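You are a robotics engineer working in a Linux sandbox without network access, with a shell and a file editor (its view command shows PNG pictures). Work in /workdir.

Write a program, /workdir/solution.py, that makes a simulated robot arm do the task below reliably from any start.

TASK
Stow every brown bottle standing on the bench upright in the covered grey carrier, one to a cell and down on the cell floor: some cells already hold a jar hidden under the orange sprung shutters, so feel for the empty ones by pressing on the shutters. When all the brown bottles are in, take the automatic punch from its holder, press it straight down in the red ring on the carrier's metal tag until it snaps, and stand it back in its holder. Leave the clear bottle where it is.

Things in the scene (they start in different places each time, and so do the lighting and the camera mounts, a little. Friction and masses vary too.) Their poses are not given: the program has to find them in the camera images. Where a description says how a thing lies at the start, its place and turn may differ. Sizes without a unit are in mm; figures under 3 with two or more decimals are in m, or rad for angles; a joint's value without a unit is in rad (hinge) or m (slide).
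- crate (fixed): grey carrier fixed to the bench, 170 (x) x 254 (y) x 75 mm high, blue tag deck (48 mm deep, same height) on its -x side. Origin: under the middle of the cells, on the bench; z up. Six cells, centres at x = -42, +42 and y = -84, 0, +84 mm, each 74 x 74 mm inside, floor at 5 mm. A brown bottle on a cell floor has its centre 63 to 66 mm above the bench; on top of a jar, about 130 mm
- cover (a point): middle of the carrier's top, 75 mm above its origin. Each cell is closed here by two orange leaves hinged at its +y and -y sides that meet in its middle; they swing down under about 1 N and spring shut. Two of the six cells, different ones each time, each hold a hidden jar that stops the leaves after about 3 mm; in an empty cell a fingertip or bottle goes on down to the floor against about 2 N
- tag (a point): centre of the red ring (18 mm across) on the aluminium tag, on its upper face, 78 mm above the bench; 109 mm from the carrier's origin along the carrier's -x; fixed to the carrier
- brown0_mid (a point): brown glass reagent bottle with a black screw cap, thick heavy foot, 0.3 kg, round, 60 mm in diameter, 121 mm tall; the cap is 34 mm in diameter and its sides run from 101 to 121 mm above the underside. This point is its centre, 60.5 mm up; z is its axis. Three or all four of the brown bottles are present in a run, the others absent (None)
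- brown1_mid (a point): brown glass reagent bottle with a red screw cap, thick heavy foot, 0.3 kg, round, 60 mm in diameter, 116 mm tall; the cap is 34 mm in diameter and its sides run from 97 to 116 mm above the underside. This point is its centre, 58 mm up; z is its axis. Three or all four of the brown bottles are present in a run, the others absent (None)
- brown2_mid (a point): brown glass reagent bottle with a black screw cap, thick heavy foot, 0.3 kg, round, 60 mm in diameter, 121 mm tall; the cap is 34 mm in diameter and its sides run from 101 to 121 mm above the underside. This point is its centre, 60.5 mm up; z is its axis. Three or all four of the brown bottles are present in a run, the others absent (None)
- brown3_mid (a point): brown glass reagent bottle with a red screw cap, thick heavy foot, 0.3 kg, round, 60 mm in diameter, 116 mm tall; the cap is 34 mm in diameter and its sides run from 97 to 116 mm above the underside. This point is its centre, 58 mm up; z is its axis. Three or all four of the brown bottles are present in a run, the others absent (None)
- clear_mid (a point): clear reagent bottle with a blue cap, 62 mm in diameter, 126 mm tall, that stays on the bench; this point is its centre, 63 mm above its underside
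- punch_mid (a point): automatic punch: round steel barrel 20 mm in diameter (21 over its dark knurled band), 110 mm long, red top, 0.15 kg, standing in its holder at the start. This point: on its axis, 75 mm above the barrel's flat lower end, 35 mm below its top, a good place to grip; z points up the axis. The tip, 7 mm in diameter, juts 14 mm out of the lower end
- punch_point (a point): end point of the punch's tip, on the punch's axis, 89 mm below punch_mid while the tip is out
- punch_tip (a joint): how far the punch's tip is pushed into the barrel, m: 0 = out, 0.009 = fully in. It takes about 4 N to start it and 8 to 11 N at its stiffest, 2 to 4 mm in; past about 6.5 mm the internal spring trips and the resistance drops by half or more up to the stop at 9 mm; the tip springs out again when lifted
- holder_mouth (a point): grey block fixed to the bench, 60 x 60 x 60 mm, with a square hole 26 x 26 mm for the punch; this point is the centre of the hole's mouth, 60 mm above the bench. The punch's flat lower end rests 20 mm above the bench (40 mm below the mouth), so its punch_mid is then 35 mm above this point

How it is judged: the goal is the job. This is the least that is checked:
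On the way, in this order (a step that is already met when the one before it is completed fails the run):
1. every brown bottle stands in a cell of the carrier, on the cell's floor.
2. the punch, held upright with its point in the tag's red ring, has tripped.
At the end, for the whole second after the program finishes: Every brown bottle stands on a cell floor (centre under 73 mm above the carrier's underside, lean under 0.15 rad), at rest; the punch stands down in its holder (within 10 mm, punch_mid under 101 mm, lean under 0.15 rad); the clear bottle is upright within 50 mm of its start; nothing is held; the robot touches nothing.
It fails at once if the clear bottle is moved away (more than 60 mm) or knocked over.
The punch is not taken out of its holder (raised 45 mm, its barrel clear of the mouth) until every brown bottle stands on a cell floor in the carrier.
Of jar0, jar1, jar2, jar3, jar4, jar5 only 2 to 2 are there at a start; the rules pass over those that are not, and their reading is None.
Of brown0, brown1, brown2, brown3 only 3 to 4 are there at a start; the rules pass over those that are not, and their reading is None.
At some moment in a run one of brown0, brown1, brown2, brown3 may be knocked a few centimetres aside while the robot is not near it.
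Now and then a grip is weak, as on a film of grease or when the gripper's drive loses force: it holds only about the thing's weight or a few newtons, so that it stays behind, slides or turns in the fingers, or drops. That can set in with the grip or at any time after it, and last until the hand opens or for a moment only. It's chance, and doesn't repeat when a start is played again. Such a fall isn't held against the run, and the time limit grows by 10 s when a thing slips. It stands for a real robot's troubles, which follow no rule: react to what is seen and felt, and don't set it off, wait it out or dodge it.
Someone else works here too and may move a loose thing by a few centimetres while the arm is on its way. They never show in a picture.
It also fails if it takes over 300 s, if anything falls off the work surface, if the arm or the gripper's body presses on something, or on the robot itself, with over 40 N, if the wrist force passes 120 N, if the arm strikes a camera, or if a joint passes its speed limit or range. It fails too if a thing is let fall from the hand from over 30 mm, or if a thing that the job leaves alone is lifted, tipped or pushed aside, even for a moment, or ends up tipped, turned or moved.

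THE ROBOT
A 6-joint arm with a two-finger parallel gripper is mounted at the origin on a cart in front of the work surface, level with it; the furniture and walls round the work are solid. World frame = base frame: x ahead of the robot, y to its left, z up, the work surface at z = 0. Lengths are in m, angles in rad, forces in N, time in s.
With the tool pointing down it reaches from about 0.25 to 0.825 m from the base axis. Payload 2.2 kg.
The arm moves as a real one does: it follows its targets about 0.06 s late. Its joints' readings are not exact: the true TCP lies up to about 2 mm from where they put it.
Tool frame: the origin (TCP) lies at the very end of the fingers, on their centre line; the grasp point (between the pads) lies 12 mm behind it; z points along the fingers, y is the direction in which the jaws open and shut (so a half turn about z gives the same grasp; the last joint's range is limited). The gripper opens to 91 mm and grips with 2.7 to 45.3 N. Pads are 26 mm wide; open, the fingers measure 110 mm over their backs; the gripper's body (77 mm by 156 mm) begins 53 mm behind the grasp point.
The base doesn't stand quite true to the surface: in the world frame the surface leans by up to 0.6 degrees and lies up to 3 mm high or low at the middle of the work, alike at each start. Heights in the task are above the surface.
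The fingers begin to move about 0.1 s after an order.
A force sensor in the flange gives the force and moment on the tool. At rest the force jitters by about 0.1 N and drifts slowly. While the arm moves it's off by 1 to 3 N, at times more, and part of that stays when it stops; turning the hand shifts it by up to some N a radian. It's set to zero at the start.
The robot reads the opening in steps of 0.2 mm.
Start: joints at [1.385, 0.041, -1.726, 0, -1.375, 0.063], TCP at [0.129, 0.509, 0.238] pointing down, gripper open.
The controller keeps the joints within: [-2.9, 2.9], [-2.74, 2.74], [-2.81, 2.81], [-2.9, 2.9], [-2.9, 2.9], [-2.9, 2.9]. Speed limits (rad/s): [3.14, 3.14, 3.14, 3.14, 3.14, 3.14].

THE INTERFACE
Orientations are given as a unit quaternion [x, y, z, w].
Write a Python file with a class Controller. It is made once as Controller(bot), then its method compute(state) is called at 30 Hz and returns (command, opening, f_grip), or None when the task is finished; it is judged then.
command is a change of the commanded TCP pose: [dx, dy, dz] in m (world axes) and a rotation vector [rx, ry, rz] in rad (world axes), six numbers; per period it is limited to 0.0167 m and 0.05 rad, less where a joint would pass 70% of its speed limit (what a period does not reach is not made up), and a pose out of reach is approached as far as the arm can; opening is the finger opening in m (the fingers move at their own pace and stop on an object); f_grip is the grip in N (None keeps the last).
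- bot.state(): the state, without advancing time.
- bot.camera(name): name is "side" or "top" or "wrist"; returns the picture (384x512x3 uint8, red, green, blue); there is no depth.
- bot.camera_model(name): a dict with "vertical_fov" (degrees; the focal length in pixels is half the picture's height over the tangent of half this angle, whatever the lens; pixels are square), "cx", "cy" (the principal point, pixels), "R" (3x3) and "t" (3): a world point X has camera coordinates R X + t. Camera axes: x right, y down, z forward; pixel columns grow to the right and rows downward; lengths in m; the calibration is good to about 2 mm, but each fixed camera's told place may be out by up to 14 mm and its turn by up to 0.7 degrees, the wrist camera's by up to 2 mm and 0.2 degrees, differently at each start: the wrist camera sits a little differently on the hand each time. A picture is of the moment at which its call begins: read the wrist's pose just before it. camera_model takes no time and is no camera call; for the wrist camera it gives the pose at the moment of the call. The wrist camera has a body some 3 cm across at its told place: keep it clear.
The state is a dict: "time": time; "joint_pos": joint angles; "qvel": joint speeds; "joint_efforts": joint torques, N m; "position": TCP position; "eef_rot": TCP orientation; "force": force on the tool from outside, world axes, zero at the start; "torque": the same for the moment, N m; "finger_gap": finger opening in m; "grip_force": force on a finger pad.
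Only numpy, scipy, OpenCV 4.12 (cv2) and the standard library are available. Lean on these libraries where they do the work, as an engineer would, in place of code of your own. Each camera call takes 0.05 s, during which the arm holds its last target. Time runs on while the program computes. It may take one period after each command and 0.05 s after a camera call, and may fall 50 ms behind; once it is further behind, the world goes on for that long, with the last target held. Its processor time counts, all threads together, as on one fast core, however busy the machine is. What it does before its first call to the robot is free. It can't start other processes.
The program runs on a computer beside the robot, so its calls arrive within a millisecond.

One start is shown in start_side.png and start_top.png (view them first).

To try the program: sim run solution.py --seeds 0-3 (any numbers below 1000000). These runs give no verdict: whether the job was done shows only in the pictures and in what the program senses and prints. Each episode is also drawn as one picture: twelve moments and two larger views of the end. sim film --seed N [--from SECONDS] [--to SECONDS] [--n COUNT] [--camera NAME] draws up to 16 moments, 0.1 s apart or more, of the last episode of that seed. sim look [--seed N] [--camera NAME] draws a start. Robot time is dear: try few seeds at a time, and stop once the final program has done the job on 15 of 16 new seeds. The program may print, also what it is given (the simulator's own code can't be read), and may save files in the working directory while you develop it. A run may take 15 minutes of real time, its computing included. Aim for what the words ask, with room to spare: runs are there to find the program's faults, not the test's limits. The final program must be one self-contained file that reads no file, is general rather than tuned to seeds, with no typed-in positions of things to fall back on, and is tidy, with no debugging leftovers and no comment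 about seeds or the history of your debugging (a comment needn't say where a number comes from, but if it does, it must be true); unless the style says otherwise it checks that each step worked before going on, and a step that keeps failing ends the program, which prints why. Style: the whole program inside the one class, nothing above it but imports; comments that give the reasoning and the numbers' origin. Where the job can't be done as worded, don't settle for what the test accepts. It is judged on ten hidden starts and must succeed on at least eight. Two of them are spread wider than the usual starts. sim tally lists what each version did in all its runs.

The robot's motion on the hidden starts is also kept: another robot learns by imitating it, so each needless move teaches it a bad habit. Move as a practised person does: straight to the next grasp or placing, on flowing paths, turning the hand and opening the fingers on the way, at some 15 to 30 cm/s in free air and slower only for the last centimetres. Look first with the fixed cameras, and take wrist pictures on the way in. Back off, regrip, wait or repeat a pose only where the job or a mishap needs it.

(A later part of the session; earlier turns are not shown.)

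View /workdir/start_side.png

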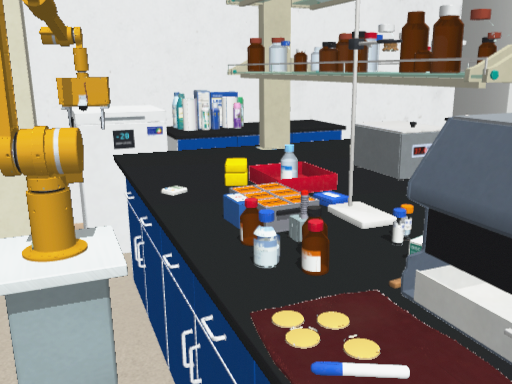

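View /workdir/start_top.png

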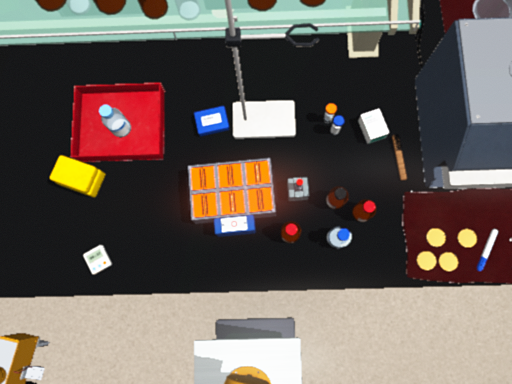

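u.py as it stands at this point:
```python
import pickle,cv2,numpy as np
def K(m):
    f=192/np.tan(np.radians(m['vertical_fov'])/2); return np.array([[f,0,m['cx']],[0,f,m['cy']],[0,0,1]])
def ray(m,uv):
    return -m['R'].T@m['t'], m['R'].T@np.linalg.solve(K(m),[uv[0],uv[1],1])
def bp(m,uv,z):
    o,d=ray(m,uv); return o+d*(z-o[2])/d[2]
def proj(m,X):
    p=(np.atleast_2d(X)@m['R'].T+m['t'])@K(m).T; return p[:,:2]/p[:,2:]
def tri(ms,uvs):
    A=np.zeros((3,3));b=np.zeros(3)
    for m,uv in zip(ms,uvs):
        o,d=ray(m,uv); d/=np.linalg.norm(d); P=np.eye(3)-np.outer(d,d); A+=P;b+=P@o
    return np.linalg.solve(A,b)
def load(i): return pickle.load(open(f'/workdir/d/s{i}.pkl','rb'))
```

```bash
cd /workdir; cp solution.py v1.py; cat > solution.py <<'E'
import itertools
from types import SimpleNamespace

import cv2
import numpy as np
from scipy.optimize import least_squares
from scipy.spatial.transform import Rotation


class Controller:
    """Stows the brown bottles in the carrier, then marks its tag with the punch.

    The top camera finds everything roughly and the wrist camera corrects it on the way in.
    Each bottle is itself the feeler for the shutters: where a jar stops it, it moves one cell on.

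    The job is a generator that yields once per control period. It lays smooth strokes over one
    another in `plan`, which is how moves blend and how a target is corrected without stopping.
    A pose is (x, y, z, yaw, tilt); tilt is about the jaw axis, which always stays level.
    """

    class Mishap(Exception):
        """A step went wrong in a way that another try can mend."""

    RATE = 30
    TRIES = 5

    # Sizes from the task description; heights are above the bench.
    COVER, FLOOR, TAG_HEIGHT, TAG = 0.075, 0.005, 0.078, (-0.109, 0.0)
    RED_HEIGHT, BLACK_HEIGHT, TALLEST_BOTTLE = 0.116, 0.121, 0.126
    HOLDER_HEIGHT, PUNCH_SEAT, PUNCH_LENGTH, PUNCH_MID = 0.060, 0.006, 0.124, 0.089  # from its point
    # The row farthest from the bottles comes first, so that no bottle is carried over a stowed
    # one; the order snakes, so that the next cell to try is a neighbour.
    CELLS = ((-0.042, 0.084), (0.042, 0.084), (0.042, 0.0), (-0.042, 0.0), (-0.042, -0.084), (0.042, -0.084))

    # The cap's sides are 19 to 20 mm tall. Fingers that reach all the way down them wedge on the
    # bottle's shoulder and can pop off, so they stop 15 mm below the top.
    CAP_DEPTH = 0.015
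    CAP_WIDTH, PUNCH_WIDTH = 0.033, 0.020
    CAP_OPENING, PUNCH_OPENING = 0.054, 0.042  # some 10 mm free on each side
    GRIP = 42.0
    SPEED, LIFT_SPEED, TURN_SPEED = 0.28, 0.20, 0.7
    HOVER = 0.165  # fingertips 35 mm over the punch, the tallest thing
    LOOKOUT = 0.28  # clears a bottle standing on the carrier and shows some 0.3 m of bench
    # Upward force beyond the empty hand's that means "stopped". The shutters' 2 N is less than
    # a bottle's weight, and the sensor is off by up to 3 N in motion.
    CONTACT = 5.0

    # Yaw 0: jaws along x, wrist camera on the +y side. From there it looks toward the bottles as
    # the hand leaves the carrier, and it stays away from the things at the back of the bench.
    DOWN = Rotation.from_matrix([[0, 1, 0], [1, 0, 0], [0, 0, -1]])
    # Each joint's axis and the link after it, fitted to logged joint angles and TCP poses.
    CHAIN = (((0, 0, 1), (0, 0.0109, 0.2488)), ((0, 1, 0), (0, 0, 0.3915)), ((0, -1, 0), (0, 0, 0.5179)),
             ((0, 0, 1), (0, -0.0437, 0)), ((0, -1, 0), (0, 0, 0.3006)), ((0, 0, 1), (0, 0, 0)))

    def __init__(self, bot):
        cv2.setNumThreads(1)
        self.bot = bot
        self.state = bot.state()
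        self.rotation = Rotation.from_quat(self.state["eef_rot"])
        jaw = self.rotation.apply([0, 1, 0])
        self.pose = np.r_[self.state["position"], np.arctan2(jaw[1], jaw[0]), 0.0]  # as commanded
        self.plan = np.zeros((0, 5))  # the coming periods' changes of pose
        self.opening = self.CAP_OPENING
        self.zero = 0.0  # vertical force reading with the hand empty
        self.held = None  # the thing in the hand
        self.hang = np.zeros(3)  # from the TCP to the held thing's lower end
        self.bench = 0.0  # height of the bench
        self.shift = np.zeros(2)  # error of the top camera
        self.carrier = None  # x, y, z, yaw
        self.cells = ["unknown"] * len(self.CELLS)
        self.bottles = []  # brown bottles still to stow
        self.others = []  # blue caps: the clear bottle is one of them
        self.punch = self.holder = self.spots = None
        self.job = self._job()

    def compute(self, state):
        self.state = state
        try:
            if self.held and state["finger_gap"] < self.held.width - 0.007:
                self.job.throw(self.Mishap("it slipped out of the fingers"))
            else:
                next(self.job)
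        except StopIteration:
            return None
        except RuntimeError as reason:
            print("Stopped:", reason)
            return None
        step = self.plan[:1].sum(axis=0)
        self.plan = self.plan[1:]
        self.pose = self.pose + step
        before, self.rotation = self.rotation, self._orientation(self.pose)
        return np.r_[step[:3], (self.rotation * before.inv()).as_rotvec()], self.opening, self.GRIP

    # ------------------------------------------------------------------ the job

    def _job(self):
        view = self._view("top")
        self.carrier = self._find_carrier(view)
        self.punch = self._find_punch(view)
        self.holder = self.punch.foot[:2].copy()
        self.spots = self._bare_spots(view)
        self._survey(view)
        yield from self._pass_carrier()
        while self.bottles:
            yield from self._stow(min(self.bottles, key=lambda b: np.linalg.norm(b.foot - self.carrier[:3])))
            # With the hand at the carrier the top camera sees what has been moved meanwhile.
            self._survey(self._view("top"))
        if self.cells.count("bottle") < 3:
            raise RuntimeError("fewer than three brown bottles were found")
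        yield from self._mark_tag()
        print("Done:", self.cells.count("bottle"), "bottles stowed, tag marked, punch back in its holder")

    def _pass_carrier(self):
        """Swing past the carrier on the way to the first bottle and measure it from above."""
        self._move(np.r_[self.carrier[:2] - [0.05, 0], 0.23, 0, 0], self.SPEED, ramp=0.5)
        for left in (16, 0, 0):
            yield from self._run(left)
            pose = self._measure_carrier(self._view("wrist"))
            if pose is not None:
                break
        else:
            raise RuntimeError("the wrist camera does not find the carrier")
        # The top camera's error is nearly the same all over the bench.
        error = pose[:3] - self.carrier[:3]
        self.carrier, self.bench, self.shift = pose, pose[2], error[:2]
        self.holder += self.shift
        self.spots += self.shift
        for thing in self.bottles + self.others + [self.punch]:
            thing.foot = thing.foot + error

    def _stow(self, bottle):
        for _ in range(self.TRIES):
            try:
                if bottle.fallen:
                    if not (yield from self._search(bottle, self._bottle_pose)):
                        if bottle.touched:
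                            raise RuntimeError("a dropped bottle is nowhere to be seen")
                        break  # only the top camera ever saw it, and it was wrong
                    yield from self._retrieve(bottle)
                if not self.held:
                    yield from self._pick_bottle(bottle)
                yield from self._place(bottle)
                break
            except self.Mishap as mishap:
                yield from self._let_go(bottle, mishap)
        else:
            raise RuntimeError(f"a bottle is still not stowed after {self.TRIES} tries")
        self.bottles = [b for b in self.bottles if b is not bottle]

    def _pick_bottle(self, bottle):
        yield from self._home_in(bottle, self._track_bottle)
        yield from self._grasp(bottle, bottle.foot[2] + bottle.height - self.CAP_DEPTH, self._track_bottle)

    def _place(self, bottle):
        """Press the bottle on one cell's shutters after another until it goes through."""
        foot = self.pose[:3] + self.hang
        cell = int(np.argmin([np.linalg.norm(foot[:2] - self._on_carrier(c)) for c in self.CELLS]))
        # A dropped bottle may have found a cell by itself and need only be seated.
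        if np.linalg.norm(foot[:2] - self._on_carrier(self.CELLS[cell])) < 0.015 and foot[2] < self.bench + 0.06:
            if (yield from self._seat(cell)):
                return
        while "unknown" in self.cells and self.cells.count("jar") <= 2:
            cell = self.cells.index("unknown")
            xy = self._on_carrier(self.CELLS[cell])
            self._carry(xy, self.COVER + 0.012, 0.03)
            # A jar stops the leaves after 3 mm, or 5 mm later if the cap slides up a weak grip.
            stopped = (yield from self._run(5, self.CONTACT)) or (yield from self._press(self.COVER - 0.011, 0.035, xy))
            if not stopped and (yield from self._seat(cell)):
                return
            self.cells[cell] = "jar"
        # There are only two jars, so a bottle askew in the fingers has been catching on the walls.
        self.cells = [state if state == "bottle" else "unknown" for state in self.cells]
        yield from self._set_down(bottle, self._landing(bottle, self.pose, 0.0, self.state["joint_pos"]))
        raise self.Mishap("more cells felt blocked than there are jars")

    def _seat(self, cell):
        """Lower the bottle to the cell's floor and let go; False if it does not get there."""
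        self._lower(self.FLOOR + 0.014, 0.14)
        stopped = (yield from self._run(5, self.CONTACT)) or (yield from self._press(self.FLOOR - 0.008, 0.035))
        # It meets the floor early by as much as the cap has slid down the fingers.
        if self._foot_height() > self.FLOOR + self.CAP_DEPTH + 0.003:
            return False
        if not stopped and self.state["force"][2] - self.zero < -2.0:
            raise RuntimeError("the bottle still hangs in the fingers where the cell's floor should be")
        yield from self._release()
        self.cells[cell] = "bottle"
        return True

    def _mark_tag(self):
        punch, marked = self.punch, False
        self.opening = punch.opening
        for _ in range(self.TRIES):
            try:
                if punch.fallen:
                    if not (yield from self._search(punch, self._punch_pose)):
                        raise RuntimeError("the dropped punch is nowhere to be seen")
                    yield from self._retrieve(punch)
                    if marked:
                        return
                yield from self._home_in(punch, self._track_punch)
                if marked:  # it slid from the fingers into the holder and has been seen there
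                    return (yield from self._run())
                if not punch.touched:
                    self.holder = punch.foot[:2].copy()
                # The grasp point, 12 mm behind the TCP, goes to punch_mid.
                yield from self._grasp(punch, punch.foot[2] + self.PUNCH_MID - 0.012, self._track_punch)
                marked = yield from self._strike()
                yield from self._holster()
                if marked:
                    self._move(np.r_[self.pose[:2], self.bench + self.HOVER], self.LIFT_SPEED)
                    return (yield from self._run())
                print("The punch did not trip; taking a fresh grip")
            except self.Mishap as mishap:
                yield from self._let_go(punch, mishap)
        raise RuntimeError(f"the punching is still not done after {self.TRIES} tries")

    def _strike(self):
        """Press the punch in the ring down to its stop; True if it tripped."""
        ring = self._on_carrier(self.TAG)
        view = yield from self._carry_punch(ring, self.TAG_HEIGHT + 0.010)
        ring = self._track_ring(view, ring)
        self._move(np.r_[ring - self.hang[:2]], 0.05, ramp=0.2)
        yield from self._run(5)
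        # The spring gives 11 N at most, of which the punch's weight supplies 1.5: a hand force
        # of 14 N is the stop at 9 mm, well past the trip at 6.5 mm.
        trace = []
        stopped = yield from self._press(self.TAG_HEIGHT - 0.017, 0.02, ring, 14.0, trace)
        heights, forces = np.array(trace).T
        stroke = heights[np.argmax(forces > 1.0)] - heights[-1]
        self._track_slide(self._view("wrist"))
        return stopped and stroke > 0.007

    def _holster(self):
        """Stand the punch in its holder, feeling round for the hole if it catches."""
        yield from self._carry_punch(self.holder, self.HOLDER_HEIGHT + 0.010)
        yield from self._run(5)
        # The barrel has 3 mm of play on each side.
        rings = [r * np.array([np.cos(a), np.sin(a)]) for r, n in ((0, 1), (0.003, 6), (0.006, 10))
                 for a in np.arange(n) * 2 * np.pi / n]
        for offset in rings:
            xy = self.holder + offset
            self._move(xy - self.hang[:2], 0.05, ramp=0.2)
            if not (yield from self._press(self.PUNCH_SEAT + 0.005, 0.055, xy)):
                yield from self._press(self.PUNCH_SEAT - 0.005, 0.015)
            self._track_slide(self._view("wrist"))
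            if self._foot_height() < self.PUNCH_SEAT + 0.005:
                self.punch.foot, self.punch.fallen = np.r_[xy, self.bench + self.PUNCH_SEAT], False
                return (yield from self._release())
            self._lower(self._foot_height() + 0.008, 0.05)
            yield from self._run()
        raise RuntimeError("the punch does not go down into its holder")

    def _carry_punch(self, xy, height):
        """Carry the punch's point to just above a place. Returns a view from the way in.

        The punch can slide far down a weak grip and still be held, so its hang is measured
        again whenever the pads' force dips, and once more before arriving."""
        while True:
            self._carry(xy, height, 0.011)
            pad, dipped = self.state["grip_force"], False
            while len(self.plan) > 14 and not dipped:
                yield
                pad, dipped = self.state["grip_force"], self.state["grip_force"] < 0.92 * pad - 0.5
            if dipped:
                yield from self._brake()
            view = self._view("wrist")
            if abs(self._track_slide(view)) < 0.004 and not dipped:
                return view
            yield from self._brake()

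    # ------------------------------------------------------------------ gripping

    def _home_in(self, thing, track):
        """Fly to above a standing thing, correcting the aim from wrist pictures on the way."""
        self._route(np.r_[thing.foot[:2], self.bench + self.HOVER, 0, 0], 0.0, 0.04)
        # The thing enters the picture some 14 periods (8 cm) before arrival. The looks after the
        # second are needed only if it was not seen or has just been moved.
        for look, left in enumerate((14, 6, 2, 0, 0)):
            yield from self._run(left)
            xy = track(self._view("wrist"), thing)
            if xy is None:
                if look == 2:  # a wider view
                    self._move(np.r_[self._goal()[:2], self.bench + 0.22], self.LIFT_SPEED)
                continue
            thing.foot[:2] = xy
            error = np.linalg.norm(xy - self._goal()[:2])
            self._move(xy, 0.15, ramp=0.25)
            if look > 0 and error < 0.006:
                return
        thing.fallen = True
        raise self.Mishap("it does not stand where it was expected")

    def _grasp(self, thing, z, track):
        self._move(np.r_[thing.foot[:2], z], 0.13)
        yield from self._close(thing)
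        # Seen by the same camera as its destination, the thing's place in the hand cancels that
        # camera's mounting error.
        xy = track(self._view("wrist"), thing)
        if xy is not None:
            if np.linalg.norm(xy - self.state["position"][:2]) > 0.008:
                thing.foot[:2], self.held = xy, None
                raise self.Mishap("it sits at the edge of the pads")
            self.hang[:2] = xy - self.state["position"][:2]

    def _close(self, thing):
        """Finish the approach and shut the fingers, which take some 0.3 s to arrive."""
        self.zero = self.state["force"][2]
        if (yield from self._run(4, self.CONTACT + 2)):
            raise self.Mishap("the fingers ran into something")
        self.opening, free, firm = 0.0, [self.state["force"][2]], 0
        for _ in range(self.RATE):
            yield
            if self.state["grip_force"] < 0.5:
                free.append(self.state["force"][2])
            firm += self.state["grip_force"] > 1.0
            if firm == 2:
                break
        if abs(self.state["finger_gap"] - thing.width) > 0.005:
            raise self.Mishap(f"the fingers stopped at {self.state['finger_gap'] * 1000:.0f} mm")
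        self.zero = np.median(free[-5:])
        self.held, self.hang, thing.touched = thing, thing.foot - self.state["position"], True

    def _release(self):
        thing, self.held = self.held, None
        self.opening = thing.opening
        for _ in range(self.RATE):
            yield
            if self.state["finger_gap"] > thing.width + 0.004:
                return
        raise RuntimeError("the fingers do not open")

    def _foot_height(self):
        return self.state["position"][2] + self.hang[2] - self.bench

    # ------------------------------------------------------------------ after a mishap

    def _let_go(self, thing, mishap):
        """Stop, open the hand and note where to look for the thing."""
        print(f"{self.state['time']:.1f} s, {thing.name}: {mishap}")
        if self.held:
            foot = self.state["position"] + self.hang
            if thing is self.punch:
                thing.fallen |= np.linalg.norm(foot[:2] - self.holder) > 0.015
            else:
                # From a few centimetres over the bare bench the heavy foot lands upright.
                thing.fallen |= self._foot_height() > 0.06 or self._skyline(foot[None, :2], 0.03)[0] > 0
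            if thing.fallen or thing is not self.punch:
                thing.foot[:2] = foot[:2]
        self.held, self.opening = None, thing.opening
        yield from self._brake()
        if thing.fallen:
            yield from self._withdraw()

    def _withdraw(self):
        """Back out along the fingers, then rise and turn the hand to its usual attitude."""
        self._move(self.pose[:3] - self._orientation(self.pose).apply([0, 0, 0.06]), 0.12)
        yield from self._run(6)
        self._move(np.r_[self._goal()[:2], max(self._goal()[2], self.bench + 0.22)], self.LIFT_SPEED)
        yield from self._run(8)
        self._move(np.r_[self._goal()[:3], 0, 0], self.SPEED)
        yield from self._run(6)

    def _search(self, thing, estimate):
        """Find a fallen thing's pose from wrist views to either side of it."""
        def look(xy):
            radius = np.linalg.norm(xy)
            self._route(np.r_[xy * np.clip(radius, 0.3, 0.75) / radius, self.bench + self.LOOKOUT, 0, 0], 0.0, 0.04)
            yield from self._run()
            return self._hide_known(self._view("wrist"), thing)

        xy = thing.foot[:2]
        for _ in range(3):
            xy = self._stray(thing, (yield from look(xy - [0, 0.03])))
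            if xy is None:  # it has rolled away: clear the top camera's view of the bench
                yield from look(self.carrier[:2] + [-0.25, 0.3])
                xy = self._stray(thing, self._hide_known(self._view("top"), thing))
                if xy is None:
                    return False
            views = []
            for side in (-0.07, 0.07):
                views.append((yield from look(xy + [side, -0.02])))
            pose = estimate(views, thing)
            if pose is not None:
                thing.foot, thing.axis = pose
                return True
        return False

    def _retrieve(self, thing):
        """Grip a fallen thing as it lies. An upright bottle stays in the hand; otherwise the
        hand rights it and stands it on the bench (the punch: in its holder) for a fresh grip."""
        grasp, lean, landing = self._plan_retrieval(thing)
        ready = np.r_[grasp[:3] - self._orientation(grasp).apply([0, 0, 0.07]), grasp[3:]]
        self._move(np.r_[ready[:2], self.pose[2], ready[3:]], self.SPEED)
        yield from self._run(10)
        self._move(ready, 0.15)
        if (yield from self._run(4, np.inf)):
            raise self.Mishap("the hand ran into something")
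        self._move(grasp, 0.06)
        yield from self._close(thing)
        if landing is None:
            thing.fallen = False
            return
        # Along its own axis a leaning bottle comes out from under the shutters without a catch.
        self._move(self.pose[:3] + 0.03 * (thing.axis[2] * thing.axis + [0, 0, 1]), 0.08)
        if (yield from self._run(4, np.inf)):
            raise self.Mishap("it is stuck")
        self.hang = self._upright_hang(thing, grasp, lean, landing)
        self._move(np.r_[self._goal()[:2], self.bench + 0.15 - self.hang[2], grasp[3], landing[4]], 0.12)
        yield from self._run(8)
        self._move(np.r_[self._goal()[:3], landing[3:]], self.SPEED)
        yield from self._run(8)
        if thing is self.punch:
            self._move(np.r_[landing[:2]], 0.2)
            yield from self._weigh(1.5)
            yield from self._holster()
            yield from self._withdraw()
        else:
            yield from self._set_down(thing, landing)

    def _set_down(self, bottle, landing):
        if landing is None:
            raise RuntimeError("there is no room to set the bottle down")
        self._carry(landing[:2] + self.hang[:2], 0.025, 0.04)
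        yield from self._weigh(3.0)
        yield from self._press(-0.015, 0.04)
        bottle.foot, bottle.fallen = np.r_[landing[:2] + self.hang[:2], self.bench], False
        yield from self._release()
        yield from self._withdraw()

    def _weigh(self, weight):
        """Turning the hand shifts the force reading: zero it anew, the thing's weight allowed for."""
        yield from self._run()
        for _ in range(4):
            yield
        self.zero = self.state["force"][2] + weight

    def _plan_retrieval(self, thing):
        """Choose (grasp pose, the thing's lean about the jaw axis, pose to set it down in).

        Half the lean is taken up by the hand before gripping and half after, so that it never
        has to lie flat; less before, where things stand in the way."""
        lean = np.arccos(np.clip(thing.axis[2], -1, 1))
        if lean < 0.1 and thing is not self.punch:
            return np.r_[thing.foot + (thing.height - self.CAP_DEPTH) * thing.axis, 0, 0], 0.0, None
        heading = np.arctan2(thing.axis[0], -thing.axis[1])
        options = []
        for turns, share in itertools.product((-2, -1, 0, 1), (0.5, 0.7, 0.35, 0.2, 0.08)):
            signed = -lean if turns % 2 else lean
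            grasp = np.r_[0, 0, 0, heading + turns * np.pi, share * signed]
            # The pads (26 mm wide) end 12 mm beyond the grasp point; slanted, a corner leads.
            slant = (1 - share) * lean
            corner = 0.012 * np.cos(slant) + 0.013 * np.sin(slant)
            along = self.PUNCH_MID if thing is self.punch else thing.height - self.CAP_DEPTH + corner
            grasp[:3] = thing.foot + along * thing.axis + self._orientation(grasp).apply([0, 0, 0.012])
            ground = self.bench + self._skyline(grasp[None, :2], 0.0)[0] * (thing is self.punch and lean > 1.3)
            grasp[2] = max(grasp[2], ground + 0.0025 + 0.013 * abs(np.sin(grasp[4])))
            options.append((100 * self._intrusion(grasp) + abs(share - 0.5) + 0.05 * abs(grasp[3]), grasp, signed))
        for _, grasp, signed in sorted(options, key=lambda option: option[0]):
            joints = self._follow(self.state["joint_pos"], self.pose, grasp)
            landing = None if joints is None else self._landing(thing, grasp, signed, joints)
            if landing is not None:
                return grasp, signed, landing
        raise RuntimeError(f"the hand cannot get at the fallen {thing.name}")

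    def _landing(self, thing, grasp, lean, joints):
        """The nearest pose in which the held thing stands upright with room for the hand."""
        # Past 1.1 rad the hand comes too low. A bottle rocks back from the rest, if under 0.35.
        tilt = np.clip(grasp[4] - lean, -1.1, 1.1)
        if abs(grasp[4] - lean - tilt) > (0.0 if thing is self.punch else 0.35):
            return None
        if thing is self.punch:
            places = [np.r_[self.holder, self.bench + self.PUNCH_SEAT]]
        else:
            spots = self.spots[self._skyline(self.spots, 0.065) == 0]
            places = [np.r_[xy, self.bench] for xy in sorted(spots, key=lambda xy: np.linalg.norm(xy - grasp[:2]))[:60:2]]
        yaws = sorted(np.arange(-5, 2) * np.pi / 4, key=lambda yaw: abs(yaw - grasp[3])) if lean else [grasp[3]]
        for place, yaw in itertools.product(places, yaws):
            landing = np.r_[place, yaw, tilt]
            landing[:3] -= self._upright_hang(thing, grasp, lean, landing) if lean else self.hang
            if self._intrusion(landing) > 0:
                continue
            raised = np.r_[grasp[:2], 0.26, grasp[3], tilt]
            above = np.r_[landing[:2], 0.26, landing[3:]]
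            if self._follow(joints, grasp, raised, np.r_[raised[:3], landing[3:]], above, landing) is not None:
                return landing
        return None

    def _upright_hang(self, thing, grasp, lean, landing):
        """From the TCP to the thing's lower end once the hand has turned from grasp to landing."""
        return (self._orientation(landing) * self._orientation(grasp).inv()).apply(thing.foot - grasp[:3])

    def _intrusion(self, pose):
        """How deep the hand would reach into the known things at this pose."""
        half = self.CAP_OPENING / 2
        fingers = [(x, side * (half + y), -z) for x in (-0.013, 0.013) for side in (-1, 1)
                   for y, z in ((0.005, 0.0), (0.014, 0.025), (0.022, 0.05))]
        body = list(itertools.product((-0.039, 0, 0.039), np.linspace(-0.078, 0.078, 5), (-0.065, -0.1, -0.135)))
        camera = list(itertools.product((0.06, 0.1), (0.005, 0.045), (-0.13, -0.17)))
        points = pose[:3] + self._orientation(pose).apply(fingers + body + camera)
        depth = self.bench + self._skyline(points[:, :2], 0.005) - points[:, 2]
        depth[len(fingers):] += 0.012
        return max(0.0, depth.max())

    def _follow(self, joints, *poses):
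        """The joint angles after moving through the poses, or None if the arm cannot do so."""
        joints = np.array(joints)
        for start, end in zip(poses, poses[1:]):
            for pose in np.linspace(start, end, 3 + int(6 * np.abs(end - start).max()))[1:]:
                wanted = self._orientation(pose).as_matrix() * [-1, -1, 1]  # the last link's frame
                for _ in range(3):
                    point, frame, axes, pivots = np.zeros(3), np.eye(3), [], []
                    for angle, (axis, link) in zip(joints, self.CHAIN):
                        axes.append(frame @ axis)
                        pivots.append(point)
                        frame = frame @ cv2.Rodrigues(np.multiply(axis, angle))[0]
                        point = point + frame @ link
                    error = np.r_[pose[:3] - point, cv2.Rodrigues(wanted @ frame.T)[0].ravel()]
                    jacobian = np.c_[np.cross(axes, point - np.array(pivots)), axes].T
                    joints = joints + np.linalg.lstsq(jacobian, error, rcond=1e-3)[0]
                # Off the joint limits, off the straight wrist (where joints 4 and 6 would race),
                # and with the wrist no farther out than the work itself.
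                if (np.abs(error).max() > 0.005 or np.abs(joints).max() > 2.72 or abs(joints[4]) < 0.38
                        or np.linalg.norm(pivots[4][:2]) > 0.78):
                    return None
        return joints

    # ------------------------------------------------------------------ motion

    def _orientation(self, pose):
        return Rotation.from_euler("ZX", pose[3:5]) * self.DOWN

    def _goal(self):
        return self.pose + self.plan.sum(axis=0)

    def _stroke(self, change, speed, ramp):
        """The steps of one move: constant speed, eased in and out over `ramp` seconds."""
        seconds = max(np.linalg.norm(change[:3]) / speed, np.linalg.norm(change[3:]) / self.TURN_SPEED)
        weights = np.convolve(np.ones(max(1, int(np.ceil(seconds * self.RATE)))), np.hanning(int(ramp * self.RATE) + 2)[1:-1])
        return np.outer(weights / weights.sum(), change)

    @staticmethod
    def _overlay(plan, stroke, delay=0):
        plan = np.pad(plan, ((0, max(0, delay + len(stroke) - len(plan))), (0, 0)))
        plan[delay:delay + len(stroke)] += stroke
        return plan

    def _move(self, goal, speed, ramp=0.35):
        """Start a straight move to the goal now. Coordinates left off its end stay as planned."""
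        change = np.zeros(5)
        change[:len(goal)] = goal - self._goal()[:len(goal)]
        self.plan = self._overlay(self.plan, self._stroke(change, speed, ramp))

    def _lower(self, height, speed, ramp=0.25):
        """Move the held thing's lower end straight to a height above the bench."""
        self._move(np.r_[self._goal()[:2], self.bench + height - self.hang[2]], speed, ramp)

    def _carry(self, xy, height, radius):
        goal = np.r_[np.r_[xy, self.bench + height] - self.hang, self._goal()[3:]]
        self._route(goal, -self.hang[2], radius + np.linalg.norm(self.hang[:2]))

    def _route(self, goal, hang, radius):
        """Up, across and down to the goal, the three strokes overlapping as far as the things in
        the way allow. The load reaches `hang` below the TCP and `radius` around it."""
        start = self._goal()

        def floor(xy):
            return self.bench + hang + self._skyline(xy, radius + 0.012, start[:2]) + 0.01

        def clear(plan):
            path = self.pose + np.cumsum(plan, axis=0)
            # Straight up from the start and straight down to the goal is always free.
            path = path[np.minimum(*(np.linalg.norm(path[:, :2] - end[:2], axis=1) for end in (start, goal))) > 0.002]
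            return np.all(path[:, 2] >= np.minimum(floor(path[:, :2]), height - 0.001))

        height = goal[2]
        if np.linalg.norm(goal[:2] - start[:2]) > 0.002:
            height = max(height, floor(np.linspace(start[:2], goal[:2], 80)).max() + 0.01)
        plan = self._overlay(self.plan, self._stroke(np.r_[0, 0, height - start[2], 0, 0], self.LIFT_SPEED, 0.4))
        across = self._stroke((goal - start) * [1, 1, 0, 1, 1], self.SPEED, 0.4)
        delay = next((d for d in range(0, len(plan), 2) if clear(self._overlay(plan, across, d))), len(plan))
        plan = self._overlay(plan, across, delay)
        down = self._stroke(np.r_[0, 0, goal[2] - height, 0, 0], self.LIFT_SPEED, 0.35)
        delays = range(max(0, len(plan) - len(down)), len(plan), 2)
        self.plan = self._overlay(plan, down, next((d for d in delays if clear(self._overlay(plan, down, d))), len(plan)))

    def _skyline(self, xy, radius, start=None):
        """The height of the tallest known thing within `radius` of each point.

        For a route from `start`, loose things get 25 mm more in case they have been moved since
        last seen, but never so much that moving away from one counts as too close."""
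        x, y = self._in_carrier(xy, self.carrier).T
        # The carrier's handles add some 8 mm to its length; the deck is about 110 mm wide.
        height = self.TAG_HEIGHT * ((np.abs(x) < 0.085 + radius) & (np.abs(y) < 0.135 + radius)
                                    | (np.abs(x - self.TAG[0]) < 0.024 + radius) & (np.abs(y) < 0.055 + radius))
        posts = [(self._on_carrier(cell), 0.028 + radius, self.TALLEST_BOTTLE)
                 for cell, state in zip(self.CELLS, self.cells) if state == "bottle"]
        posts.append((self.holder, 0.043 + radius, self.HOLDER_HEIGHT))  # to its corners
        if self.punch is not self.held and not self.punch.fallen:
            posts.append((self.holder, 0.015 + radius, self.PUNCH_SEAT + self.PUNCH_LENGTH))
        for thing in self.bottles + self.others:
            if thing is not self.held and not thing.fallen:
                reach = 0.031 + radius
                if start is not None:
                    reach = np.clip(np.linalg.norm(thing.foot[:2] - start) - 0.002, reach, reach + 0.025)
                posts.append((thing.foot[:2], reach, self.TALLEST_BOTTLE))
        for centre, reach, top in posts:
            height = np.maximum(height, top * (np.linalg.norm(xy - centre, axis=1) < reach))
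        return height

    def _run(self, left=0, limit=None):
        """Follow the plan until `left` periods remain. With a force limit: True if stopped by it."""
        while len(self.plan) > left:
            yield
            if limit is not None and self._stopped(limit):
                return True
        return False

    def _stopped(self, limit):
        force = self.state["force"]
        # 25 N from any side is far beyond the sensor's error and the shutters' push.
        if force[2] - self.zero < limit and np.linalg.norm(force) < 25:
            return False
        # The arm lags its target: take that lead back so that it does not press on.
        self.plan = self._stroke(np.r_[self.state["position"] - self.pose[:3], 0, 0] * 0.7, np.inf, 0.1)
        return True

    def _press(self, height, speed, xy=None, limit=CONTACT, trace=None):
        """Creep down until the held thing's lower end is at `height`; True if stopped before.

        Joint friction leaves the arm up to 2 mm off its target; given `xy`, that is trimmed out."""
        self._lower(height, speed, 0.15)
        trim = np.zeros(2)
        while len(self.plan) > 2:
            if xy is not None and np.linalg.norm(self._goal()[:2] - self.pose[:2]) < 1e-4 and np.linalg.norm(trim) < 0.003:
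                nudge = 0.15 * (xy - self.hang[:2] - self.state["position"][:2])
                self.plan[0, :2] += nudge
                trim += nudge
            yield
            if trace is not None:
                trace.append((self._foot_height(), self.state["force"][2] - self.zero))
            if self._stopped(limit):
                return True
        return False

    def _brake(self):
        self.plan = np.outer(np.linspace(0.85, 0, 7), self.plan[:1].sum(axis=0))
        yield from self._run()

    # ------------------------------------------------------------------ pictures

    def _view(self, name):
        """Take a picture. Returns the camera's geometry and a mask for each colour of interest.

        The colour tests are ratios, because the light, the shadows and the exposure all vary."""
        state, model = self.bot.state(), self.bot.camera_model(name)
        image = self.bot.camera(name)
        focal = image.shape[0] / 2 / np.tan(np.radians(model["vertical_fov"]) / 2)
        lens = np.array([[focal, 0, model["cx"]], [0, focal, model["cy"]], [0, 0, 1]])
        rotation = np.array(model["R"])
        origin = -rotation.T @ model["t"] + np.r_[self.shift * (name == "top"), 0]
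        r, g, b = cv2.split(image.astype(np.float32))
        warm, yellow = r - b, g - b  # yellow / warm: 0 for red, 0.3 for the glass, 0.6 for shutters
        grey = np.abs(warm) < 0.25 * g
        dark = np.median(g[::4, ::4][(grey & (g < 120))[::4, ::4]])  # the black bench
        brown = (warm > 0.45 * r) & (yellow > 0.17 * warm) & (yellow < 0.5 * warm)
        masks = dict(
            brown=brown & ((warm > 25) & (r < 170) if name == "top" else warm > 14),
            # Overexposed, red turns pink.
            red=(warm > 25) & ((r > 1.6 * g) & (yellow < 0.08 * warm) | (r > 250) & (yellow < 0.2 * warm)),
            orange=(r > 90) & (warm > 0.35 * r) & (yellow > 0.2 * warm),
            blue=(b > 80) & (b > 1.8 * r),
            steel=grey & (g > 1.7 * dark),
            bare=r + g + b < 3 * dark + 75)
        view = SimpleNamespace(matrix=lens @ rotation, origin=origin, focal=focal, tcp=np.array(state["position"]),
                               open=np.ones(r.shape, np.uint8), **{k: m.astype(np.uint8) for k, m in masks.items()})
        if self.carrier is not None:
            # Shaded shutters have the glass's hue, but are over 4 times as bright as the bench.
            corners = [np.r_[self._on_carrier((x, y)), self.bench + self.COVER] for x in (-0.09, 0.09) for y in (-0.132, 0.132)]
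            view.brown[(self._fill(view, self._project(view, corners)) > 0) & (r > 3.8 * dark)] = 0
        if name == "wrist":
            # The hand hides the bottom sixth of the picture, and the fingers, which thicken from
            # 8 mm at the tip to 24 mm, some more.
            view.open[320:] = 0
            half, tool = state["finger_gap"] / 2, Rotation.from_quat(state["eef_rot"])
            for side in (-1, 1):
                finger = [(x * width, side * (half + y), -z) for x in (-1, 1) for width, y, z in
                          ((0.012, -0.001, -0.002), (0.012, 0.008, -0.002), (0.016, -0.001, 0.058), (0.016, 0.024, 0.058))]
                view.open &= 1 - self._fill(view, self._project(view, view.tcp + tool.apply(finger)))
        return view

    @staticmethod
    def _project(view, points):
        pixels = (np.atleast_2d(points) - view.origin) @ view.matrix.T
        return pixels[:, :2] / np.maximum(pixels[:, 2:], 0.01)

    @staticmethod
    def _on_plane(view, pixels, z):
        pixels = np.atleast_2d(pixels)
        rays = np.c_[pixels, np.ones(len(pixels))] @ np.linalg.inv(view.matrix).T
        return view.origin[:2] + rays[:, :2] * (z - view.origin[2]) / rays[:, 2:]

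    def _triangulate(self, views, pixels):
        guess = np.r_[self._on_plane(views[0], pixels[0], self.bench)[0], self.bench]
        return least_squares(lambda point: np.ravel([self._project(v, point)[0] - p for v, p in zip(views, pixels)]), guess).x

    def _map(self, view, mask, height, corner, size, step):
        """The mask as seen from straight above, if all it shows were `height` over the bench."""
        plane = np.c_[[step, 0, 0], [0, step, 0], np.r_[corner, self.bench + height] - view.origin]
        return cv2.warpPerspective(mask.astype(np.float32), view.matrix @ plane, size, flags=cv2.INTER_LINEAR | cv2.WARP_INVERSE_MAP)

    @staticmethod
    def _fill(view, pixels):
        return cv2.fillConvexPoly(np.zeros_like(view.open), cv2.convexHull(np.round(pixels).astype(np.int32)), 1)

    @staticmethod
    def _edges(view, mask):
        """Points on the mask's border, half way between pixels, where nothing hides it."""
        mask = cv2.medianBlur(mask, 3)
        upright = np.argwhere((mask[:, 1:] != mask[:, :-1]) & view.open[:, 1:])
        level = np.argwhere((mask[1:] != mask[:-1]) & view.open[1:])
        return np.r_[upright + [0, 0.5], level + [0.5, 0]][:, ::-1]

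    def _blobs(self, view, mask, height):
        """Each patch of the mask as (xy, area), if it lies `height` over the bench."""
        for contour in cv2.findContours(mask, cv2.RETR_EXTERNAL, cv2.CHAIN_APPROX_SIMPLE)[0]:
            hull = cv2.convexHull(contour)
            moments = cv2.moments(hull)
            if moments["m00"] > 10:
                centre = np.array([moments["m10"], moments["m01"]]) / moments["m00"]
                xy, right, below = self._on_plane(view, centre + [[0, 0], [1, 0], [0, 1]], self.bench + height)
                pixels = moments["m00"] + cv2.arcLength(hull, True) / 2  # with the border pixels
                yield xy, pixels * abs(np.linalg.det([right - xy, below - xy]))

    def _outline(self, view, foot, axis, rings):
        """The outline in the picture of a convex round body, given as (radius, height) rings."""
        angles = np.linspace(0, 2 * np.pi, 20, endpoint=False)
        x, y, z = axis
        # Two directions square to the axis, which never points straight down.
        square = np.array([[1 - x * x / (1 + z), -x * y / (1 + z), -x], [-x * y / (1 + z), 1 - y * y / (1 + z), -y]])
        circle = np.c_[np.cos(angles), np.sin(angles)] @ square
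        pixels = self._project(view, np.vstack([foot + radius * circle + height * axis for radius, height in rings]))
        return pixels[cv2.convexHull(pixels.astype(np.float32), returnPoints=False)[:, 0]]

    @staticmethod
    def _outside(outline, pixels):
        """How far each pixel lies outside a convex outline; negative inside."""
        sides = np.roll(outline, -1, axis=0) - outline
        normals = sides[:, ::-1] * [1, -1] / np.linalg.norm(sides, axis=1)[:, None]
        return (pixels @ normals.T - (normals * outline).sum(axis=1)).max(axis=1)

    @staticmethod
    def _refine(distance, guess, points, gates):
        """Fit a model to the edge points within each gate in turn. Returns it and its inliers."""
        for gate in gates:
            near = points[np.abs(distance(guess, points)) < gate]
            if len(near) < 10:
                return guess, 0
            guess = least_squares(distance, guess, args=(near[::1 + len(near) // 250],), loss="cauchy",
                                  f_scale=gate / 3, x_scale="jac", ftol=1e-3, max_nfev=10).x
        return guess, int(np.sum(np.abs(distance(guess, near)) < gate / 2))

    # ------------------------------------------------------------------ seeing the carrier

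    @staticmethod
    def _in_carrier(xy, pose):
        c, s = np.cos(pose[3]), np.sin(pose[3])
        return (xy - pose[:2]) @ np.array([[c, -s], [s, c]])

    def _on_carrier(self, local):
        c, s = np.cos(self.carrier[3]), np.sin(self.carrier[3])
        return self.carrier[:2] + np.array([[c, -s], [s, c]]) @ local

    def _off_shutters(self, xy, pose):
        """Distance outside the nearest cell's orange square, which measures 70.2 mm in pictures."""
        x, y = self._in_carrier(xy, pose).T
        return np.maximum(np.abs(np.abs(x) - 0.042), np.abs(y - 0.084 * np.clip(np.round(y / 0.084), -1, 1))) - 0.0351

    def _match_carrier(self, view, middle, yaws):
        """Slide a template of the six squares over the orange near `middle`: (score, pose)."""
        step, half, slack = 0.004, 40, 14
        corner = middle - step * (half + slack)
        orange = self._map(view, view.orange & view.open, self.COVER, corner, (2 * (half + slack) + 1,) * 2, step)
        grid = step * (np.indices((2 * half + 1,) * 2)[::-1].reshape(2, -1).T - half)
        matches = []
        for yaw in yaws:
            distance = self._off_shutters(grid, np.r_[0, 0, 0, yaw]).reshape(2 * half + 1, -1)
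            inside, around = distance < 0, (distance > 0) & (distance < 0.02)
            template = (inside / inside.sum() - around / around.sum()).astype(np.float32)
            _, score, _, place = cv2.minMaxLoc(cv2.matchTemplate(orange, template, cv2.TM_CCORR))
            matches.append((score, np.r_[corner + step * (np.array(place) + half), self.bench, yaw]))
        return max(matches, key=lambda match: match[0])

    def _find_carrier(self, view):
        corner, step = np.array([0.25, -0.6]), 0.01
        density = cv2.blur(self._map(view, view.orange, self.COVER, corner, (65, 120), step), (21, 21), borderType=cv2.BORDER_CONSTANT)
        score, pose = self._match_carrier(view, corner + step * np.array(cv2.minMaxLoc(density)[3]), np.arange(-1.56, 1.6, 0.12))
        if score < 0.4:
            raise RuntimeError("the top camera does not find the carrier")
        fit, _ = self._refine(lambda q, xy: self._off_shutters(xy, np.insert(q, 2, 0)), np.delete(pose, 2),
                              self._on_plane(view, self._edges(view, view.orange), self.COVER), (0.008, 0.004))
        pose = np.insert(fit, 2, 0)
        # The squares look the same after a half turn; the blue deck tells the two apart.
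        x, y = self._in_carrier(self._on_plane(view, np.argwhere(view.blue)[:, ::-1], self.COVER), pose).T
        deck = [np.sum((np.abs(side * x - self.TAG[0]) < 0.024) & (np.abs(y) < 0.055)) for side in (1, -1)]
        return pose + [0, 0, 0, np.pi * (deck[1] > 3 * deck[0])]

    def _measure_carrier(self, view):
        """The carrier's pose from the shutters' edges; their scale gives the bench's height."""
        _, pose = self._match_carrier(view, self.carrier[:2], [self.carrier[3]])
        pose, inliers = self._refine(lambda q, pixels: self._off_shutters(self._on_plane(view, pixels, q[2] + self.COVER), q),
                                     pose, self._edges(view, view.orange), (0.006, 0.002))
        return pose if inliers > 700 and abs(pose[2]) < 0.012 else None  # a whole view has some 1900

    def _track_ring(self, view, expected):
        """The red ring's centre; the carrier's geometry gives it too, if the punch hides it."""
        points = self._on_plane(view, np.argwhere(view.red & view.open)[:, ::-1], self.bench + self.TAG_HEIGHT)
        centre, inliers = self._refine(lambda q, xy: np.linalg.norm(xy - q, axis=1) - 0.0085, expected, points, (0.004, 0.003))
        return centre if inliers > 60 and np.linalg.norm(centre - expected) < 0.005 else expected

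    # ------------------------------------------------------------------ seeing the bottles

    def _bottle_outlines(self, view, foot, axis, height):
        """Glass and cap. The shoulder starts 45 mm below the top, as measured in wrist pictures."""
        return (self._outline(view, foot, axis, ((0.0295, 0.002), (0.03, height - 0.045), (0.014, height - 0.016))),
                self._outline(view, foot, axis, ((0.017, height - 0.016), (0.017, height))))

    def _off_glass(self, view, foot, axis, height, pixels):
        """Distance outside the visible glass. Only the glass is fitted, as a black cap can be
        the very shade of the bench; the cap shows as the bite it takes out of the glass."""
        body, cap = self._bottle_outlines(view, foot, axis, height)
        return np.maximum(self._outside(body, pixels), -self._outside(cap, pixels))

    def _glass_mask(self, view, foot, axis, height):
        body, cap = self._bottle_outlines(view, foot, axis, height)
        return self._fill(view, body) & (1 - self._fill(view, cap)) & view.open

    def _brown_spots(self, view, corner, size):
        """Places where a bottle-wide column is largely brown, the brownest first."""
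        step = 0.003
        disc = cv2.getStructuringElement(cv2.MORPH_ELLIPSE, (19, 19)).astype(np.float32)
        brown = sum(self._map(view, view.brown & view.open, height, corner, size, step) for height in (0.01, 0.04, 0.07))
        score = cv2.filter2D(brown / 3, -1, disc / disc.sum(), borderType=cv2.BORDER_CONSTANT)
        spots = []
        while len(spots) < 8 and score.max() > 0.25:
            place = cv2.minMaxLoc(score)[3]
            cv2.circle(score, place, 17, 0, -1)  # bottles stand at least 60 mm apart
            spots.append(corner + step * np.array(place))
        return spots

    def _fit_standing(self, view, xy, edges, height):
        """Fit a bottle standing on the bench near xy: (xy, height), or None if it is not one."""
        up = np.array([0.0, 0.0, 1.0])
        scale = view.focal / np.linalg.norm(np.r_[xy, 0.06] - view.origin)  # pixels per metre
        edges = edges[np.linalg.norm(edges - self._project(view, np.r_[xy, 0.05]), axis=1) < 0.08 * scale]

        def distance(q, pixels):
            return self._off_glass(view, np.r_[q, self.bench], up, height, pixels)

        xy, _ = self._refine(distance, xy, edges, (0.015 * scale,))
        cap = self._fill(view, self._bottle_outlines(view, np.r_[xy, self.bench], up, height)[1]) & view.open
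        if cap.sum() > 3e-4 * scale ** 2:  # a third of the cap shows
            height = self.RED_HEIGHT if cv2.mean(view.red, cap)[0] > 0.4 else self.BLACK_HEIGHT
        xy, inliers = self._refine(distance, xy, edges, (max(2.5, 0.004 * scale),))
        glass = self._glass_mask(view, np.r_[xy, self.bench], up, height)
        # The white label can take a third off both the brown area and the outline.
        filled = cv2.mean(view.brown, glass)[0]
        traced = inliers / max(len(self._edges(view, glass)), 0.15 * scale)
        return (xy, height) if filled > 0.5 and traced > 0.45 and cv2.mean(view.brown, cap)[0] < 0.3 else None

    def _track_bottle(self, view, bottle):
        edges, expected = self._edges(view, view.brown), bottle.foot[:2]
        spots = [expected] if bottle is self.held else self._brown_spots(view, expected - 0.09, (60, 60))
        for spot in sorted(spots, key=lambda xy: np.linalg.norm(xy - expected))[:2]:
            fit = self._fit_standing(view, spot, edges, bottle.height)
            if fit and min(self.bottles, key=lambda b: np.linalg.norm(b.foot[:2] - fit[0])) is bottle:
                bottle.height = fit[1]
                return fit[0]
        return None

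    def _survey(self, view):
        """Update the loose things from a top picture. One that the arm hides keeps its place."""
        def merge(known, xy):
            near = [thing for thing in known if np.linalg.norm(thing.foot[:2] - xy) < 0.07 and not any(thing is t for t in seen)]
            thing = min(near, key=lambda t: np.linalg.norm(t.foot[:2] - xy), default=None)
            if thing:
                thing.foot[:2] = xy
                seen.append(thing)
            return thing

        def off_carrier(xy):
            return np.any(np.abs(self._in_carrier(xy, self.carrier) + [0.024, 0]) > [0.109, 0.127])

        seen, edges = [], self._edges(view, view.brown)
        for spot in filter(off_carrier, self._brown_spots(view, np.array([0.25, -0.6]), (190, 400))):
            fit = self._fit_standing(view, spot, edges, self.BLACK_HEIGHT)
            if fit and not merge(self.bottles, fit[0]) and len(self.bottles) + self.cells.count("bottle") < 4:
                seen.append(self._thing("bottle", np.r_[fit[0], self.bench], fit[1], self.CAP_WIDTH, self.CAP_OPENING))
                self.bottles.append(seen[-1])
        for xy, area in self._blobs(view, view.blue, self.TALLEST_BOTTLE):
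            if 5e-4 < area < 2.2e-3 and off_carrier(xy) and not merge(self.others, xy):
                seen.append(self._thing("blue cap", np.r_[xy, self.bench], self.TALLEST_BOTTLE))
                self.others.append(seen[-1])

    @staticmethod
    def _thing(name, foot, height, width=None, opening=None):
        return SimpleNamespace(name=name, foot=foot, axis=np.array([0.0, 0.0, 1.0]), height=height,
                               width=width, opening=opening, fallen=False, touched=False)

    def _bare_spots(self, view):
        """Places in easy reach with 60 mm of bare bench all round, to set a bottle down on."""
        corner, step = np.array([0.25, -0.5]), 0.005
        bare = (self._map(view, view.bare, 0.0, corner, (110, 200), step) > 0.5).astype(np.uint8)
        room = step * cv2.distanceTransform(bare, cv2.DIST_L2, 3)
        spots = corner + 4 * step * np.argwhere(room[::4, ::4] > 0.06)[:, ::-1]
        return spots[np.abs(np.linalg.norm(spots, axis=1) - 0.55) < 0.15]

    # ------------------------------------------------------------------ seeing the punch

    def _red_tops(self, view):
        """Red patches the size of the punch's top (314 mm2), a third of a bottle cap's."""
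        return [xy for xy, area in self._blobs(view, view.red, self.PUNCH_SEAT + self.PUNCH_LENGTH) if 2e-4 < area < 6.5e-4]

    def _find_punch(self, view):
        def on_holder(xy):
            block = self._outline(view, np.r_[xy, 0], np.array([0, 0, 1]), ((0.028, self.HOLDER_HEIGHT),))
            return cv2.mean(view.steel, self._fill(view, block))[0]

        tops = [xy for xy in self._red_tops(view) if 0.25 < np.linalg.norm(xy) < 0.83 and on_holder(xy) > 0.4]
        if not tops:
            raise RuntimeError("the top camera does not find the punch")
        return self._thing("punch", np.r_[max(tops, key=on_holder), self.PUNCH_SEAT], self.PUNCH_LENGTH,
                           self.PUNCH_WIDTH, self.PUNCH_OPENING)

    def _off_top(self, view, point, pixels):
        """Distance outside the red top (8 mm tall in pictures) of a punch upright on `point`."""
        rings = ((0.0098, self.PUNCH_LENGTH - 0.008), (0.0098, self.PUNCH_LENGTH))
        return self._outside(self._outline(view, point, np.array([0, 0, 1]), rings), pixels)

    def _track_punch(self, view, punch):
        xy = min(self._red_tops(view), key=lambda top: np.linalg.norm(top - punch.foot[:2]), default=punch.foot[:2])
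        xy, inliers = self._refine(lambda q, pixels: self._off_top(view, np.r_[q, punch.foot[2]], pixels),
                                   xy, self._edges(view, view.red), (7.0, 3.0))
        return xy if inliers > 60 and np.linalg.norm(xy - punch.foot[:2]) < (0.006 if punch.touched else 0.025) else None

    def _track_slide(self, view):
        """Measure how far the held punch has slid along the fingers and take it into `hang`."""
        edges, slides = self._edges(view, view.red), np.arange(-0.046, 0.025, 0.001)
        votes = [np.sum(np.abs(self._off_top(view, view.tcp + self.hang + [0, 0, slide], edges)) < 2) for slide in slides]
        slide = slides[np.argmax(votes)] if max(votes) > 50 else 0.0
        self.hang[2] += slide
        return slide

    # ------------------------------------------------------------------ seeing fallen things

    def _hide_known(self, view, sought):
        """Mask out the bottles whose places are known, so that what remains is the one sought."""
        feet = [np.r_[self._on_carrier(cell), self.bench + self.FLOOR] for cell, state in zip(self.CELLS, self.cells) if state == "bottle"]
        feet += [bottle.foot for bottle in self.bottles if bottle is not sought]
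        for foot in feet:
            stowed = foot[2] > self.bench + 0.004
            rings = ((0.04, 0.07), (0.036, 0.08), (0.021, 0.124)) if stowed else ((0.036, 0.0), (0.036, 0.08), (0.023, 0.124))
            view.open &= 1 - self._fill(view, self._outline(view, foot, np.array([0, 0, 1]), rings))
        # Thin things are the shutters' stripes, the ring and the print on labels.
        for mask in (view.brown, view.red):
            size = 1 + 2 * int(0.002 * view.focal / view.origin[2] + 0.5)
            mask[:] = cv2.morphologyEx(mask, cv2.MORPH_OPEN, np.ones((size, size), np.uint8))
        return view

    def _stray(self, thing, view):
        """Roughly where the view shows the sought thing: its glass, or the punch's red top."""
        if thing is self.punch:
            tops = [xy for xy, area in self._blobs(view, view.red & view.open, 0.04) if 0.8e-4 < area < 6e-4
                    and 0.25 < np.linalg.norm(xy) < 0.83]
            return min(tops, key=lambda xy: np.linalg.norm(xy - thing.foot[:2]), default=None)
        return next(iter(self._brown_spots(view, np.array([0.25, -0.6]), (190, 400))), None)

    def _bottle_pose(self, views, bottle):
        """Fit a bottle at any lean to the glass in several views: (foot, axis) or None."""
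        centres, edges = [], []
        for index, view in enumerate(views):
            xy = self._stray(bottle, view)
            if xy is None:
                return None
            near = self._fill(view, self._outline(view, np.r_[xy, self.bench + 0.04], np.array([0, 0, 1]), ((0.09, 0.0),)))
            view.brown &= near
            centres.append(np.argwhere(view.brown & view.open).mean(axis=0)[::-1])
            edges += [(*pixel, index) for pixel in self._edges(view, view.brown)]
        edges, middle = np.array(edges), 0.048  # the glass's centroid, above the foot

        def unpack(q):
            axis = Rotation.from_rotvec([q[3], q[4], 0]).apply([0, 0, 1])
            return q[:3] - middle * axis, axis

        def distance(q, points):
            foot, axis = unpack(q)
            return np.concatenate([self._off_glass(view, foot, axis, bottle.height, points[points[:, 2] == index, :2])
                                   for index, view in enumerate(views)])

        def overlap(q):
            masks = [(self._glass_mask(view, *unpack(q), bottle.height), view.brown & view.open) for view in views]
            return np.mean([np.sum(model & glass) / max(1, np.sum(model | glass)) for model, glass in masks])

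        centre = self._triangulate(views, centres)
        starts = [np.r_[centre, lean * np.cos(turn), lean * np.sin(turn)] for lean, count in ((0, 1), (0.7, 6), (1.4, 8))
                  for turn in np.arange(count) * 2 * np.pi / count]
        rough = sorted((self._refine(distance, q, edges, (25.0, 10.0))[0] for q in starts), key=overlap)[-4:]
        best, inliers = max((self._refine(distance, q, edges, (6.0, 3.0)) for q in rough), key=lambda fit: fit[1])
        return unpack(best) if overlap(best) > 0.45 and best[2] > self.bench + 0.02 else None

    def _punch_pose(self, views, punch):
        """Triangulate the red top, then find the way the steel runs from it: (point, axis) or None."""
        tops = [self._stray(punch, view) for view in views]
        if any(xy is None for xy in tops):
            return None
        top = self._triangulate(views, [self._project(view, np.r_[xy, self.bench + 0.04])[0] for view, xy in zip(views, tops)])
        # On the bench it lies flat, its axis one radius up.
        flat = top[2] < self.bench + 0.02
        if flat:
            top[2] = self.bench + 0.0103
        leans, turns = (a.ravel() for a in np.meshgrid([np.pi / 2] if flat else np.arange(0, 1.9, 0.04), np.arange(0, 2 * np.pi, 0.02)))
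        axes = np.c_[np.sin(leans) * np.cos(turns), np.sin(leans) * np.sin(turns), np.cos(leans)]
        score = np.zeros(len(axes))
        for view in views:
            steel = cv2.GaussianBlur(view.steel.astype(np.float32), (0, 0), 1.5)
            across = np.cross(axes, top - view.origin)
            across /= np.linalg.norm(across, axis=1)[:, None]
            # Steel within the barrel's 10 mm radius, none just beside it.
            for along, (side, weight) in itertools.product(np.linspace(0.015, 0.1, 10), ((-0.013, -1), (-0.007, 1), (0, 1), (0.007, 1), (0.013, -1))):
                pixels = self._project(view, top - along * axes + side * across).astype(np.float32)
                score += weight * cv2.remap(steel, pixels[:, None], None, cv2.INTER_LINEAR)[:, 0] / (30 * len(views))
        axis = axes[np.argmax(score)]
        return (top - (self.PUNCH_LENGTH - 0.004) * axis, axis) if score.max() > 0.4 else None
E
cat > off.py <<'E'
from u import *
import time, importlib, solution
np.set_printoptions(suppress=True, precision=4, linewidth=220)
class Bot:
    def __init__(s,st): s.st=st
    def state(s): return s.st
    def camera_model(s,n): return s.m
    def camera(s,n): return s.im
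def mk(st): return solution.Controller(Bot(st))
def view(c,n,m,st,im): c.bot.m=m; c.bot.im=im; c.bot.st=st; return c._view(n)
def boot(pics):
    c=mk(pics[0][2]); v=view(c,*pics[0]); c.carrier=c._find_carrier(v); c.punch=c._find_punch(v); c.holder=c.punch.foot[:2].copy(); c.spots=c._bare_spots(v); c._survey(v)
    pose=c._measure_carrier(view(c,*pics[1])); e=pose[:3]-c.carrier[:3]
    c.carrier,c.bench,c.shift=pose,pose[2],e[:2]; c.holder+=e[:2]
    for t in c.bottles+c.others+[c.punch]: t.foot=t.foot+e
    return c
if __name__=='__main__':
  for i in range(12):
    d=load(i); c=mk(d['st']); t=time.time(); v=view(c,'top',d['top_m'],d['st'],d['top']); c.carrier=c._find_carrier(v); t1=time.time(); c.punch=c._find_punch(v); c._survey(v); sp=c._bare_spots(v)
    print(i,c.carrier,c.punch.foot,[b.height for b in c.bottles],len(c.others),len(sp),round(t1-t,3),round(time.time()-t1,3))
E
python3 off.py
cat > t4.py <<'E'
from off import *
ims=[]
for s,ids,pts in [(1,[2,3],[(.535,.25),(.36,.15)]),(1,[1,3],[(.535,.25)]),(2,[2,3],[(.57,.10),(.53,-.03)]),(2,[1,2],[(.57,.19)]),(3,[1,3],[(.655,.17)]),(3,[0,2],[(.61,.02)])]:
    log,pics=pickle.load(open(f'd/drop{s}.pkl','rb')); c=boot(pics); b=c.bottles[0]; c.bottles=[b]
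    w=[p for p in pics if p[0]=='wrist' and p[2]['position'][2]>.255][-4:]
    for xy in pts:
        vs=[c._hide_known(view(c,*w[i]),b) for i in ids]
        for v in vs: v.brown&=c._fill(v,c._outline(v,np.r_[xy,.07],np.array([0,0,1]),((.07,0),)))
        t=time.time(); r=c._bottle_pose(vs,b); print(s,xy,r,None if r is None else np.degrees(np.arccos(r[1][2])),time.time()-t)
        o=[]
        for v,i in zip(vs,ids):
            im=w[i][3][:,:,::-1].copy(); im[cv2.morphologyEx(v.brown,cv2.MORPH_GRADIENT,np.ones((2,2)))>0]=(255,0,255)
            if r is not None:
                for ol in c._bottle_outlines(v,*r,b.height): cv2.polylines(im,[np.int32(ol*16)],True,(0,255,0),1,16,4)
            o.append(im)
        ims.append(np.hstack(o))
cv2.imwrite('a.png',np.vstack([np.hstack(ims[i:i+2]) for i in range(0,8,2)]))
E
python3 t4.py
```

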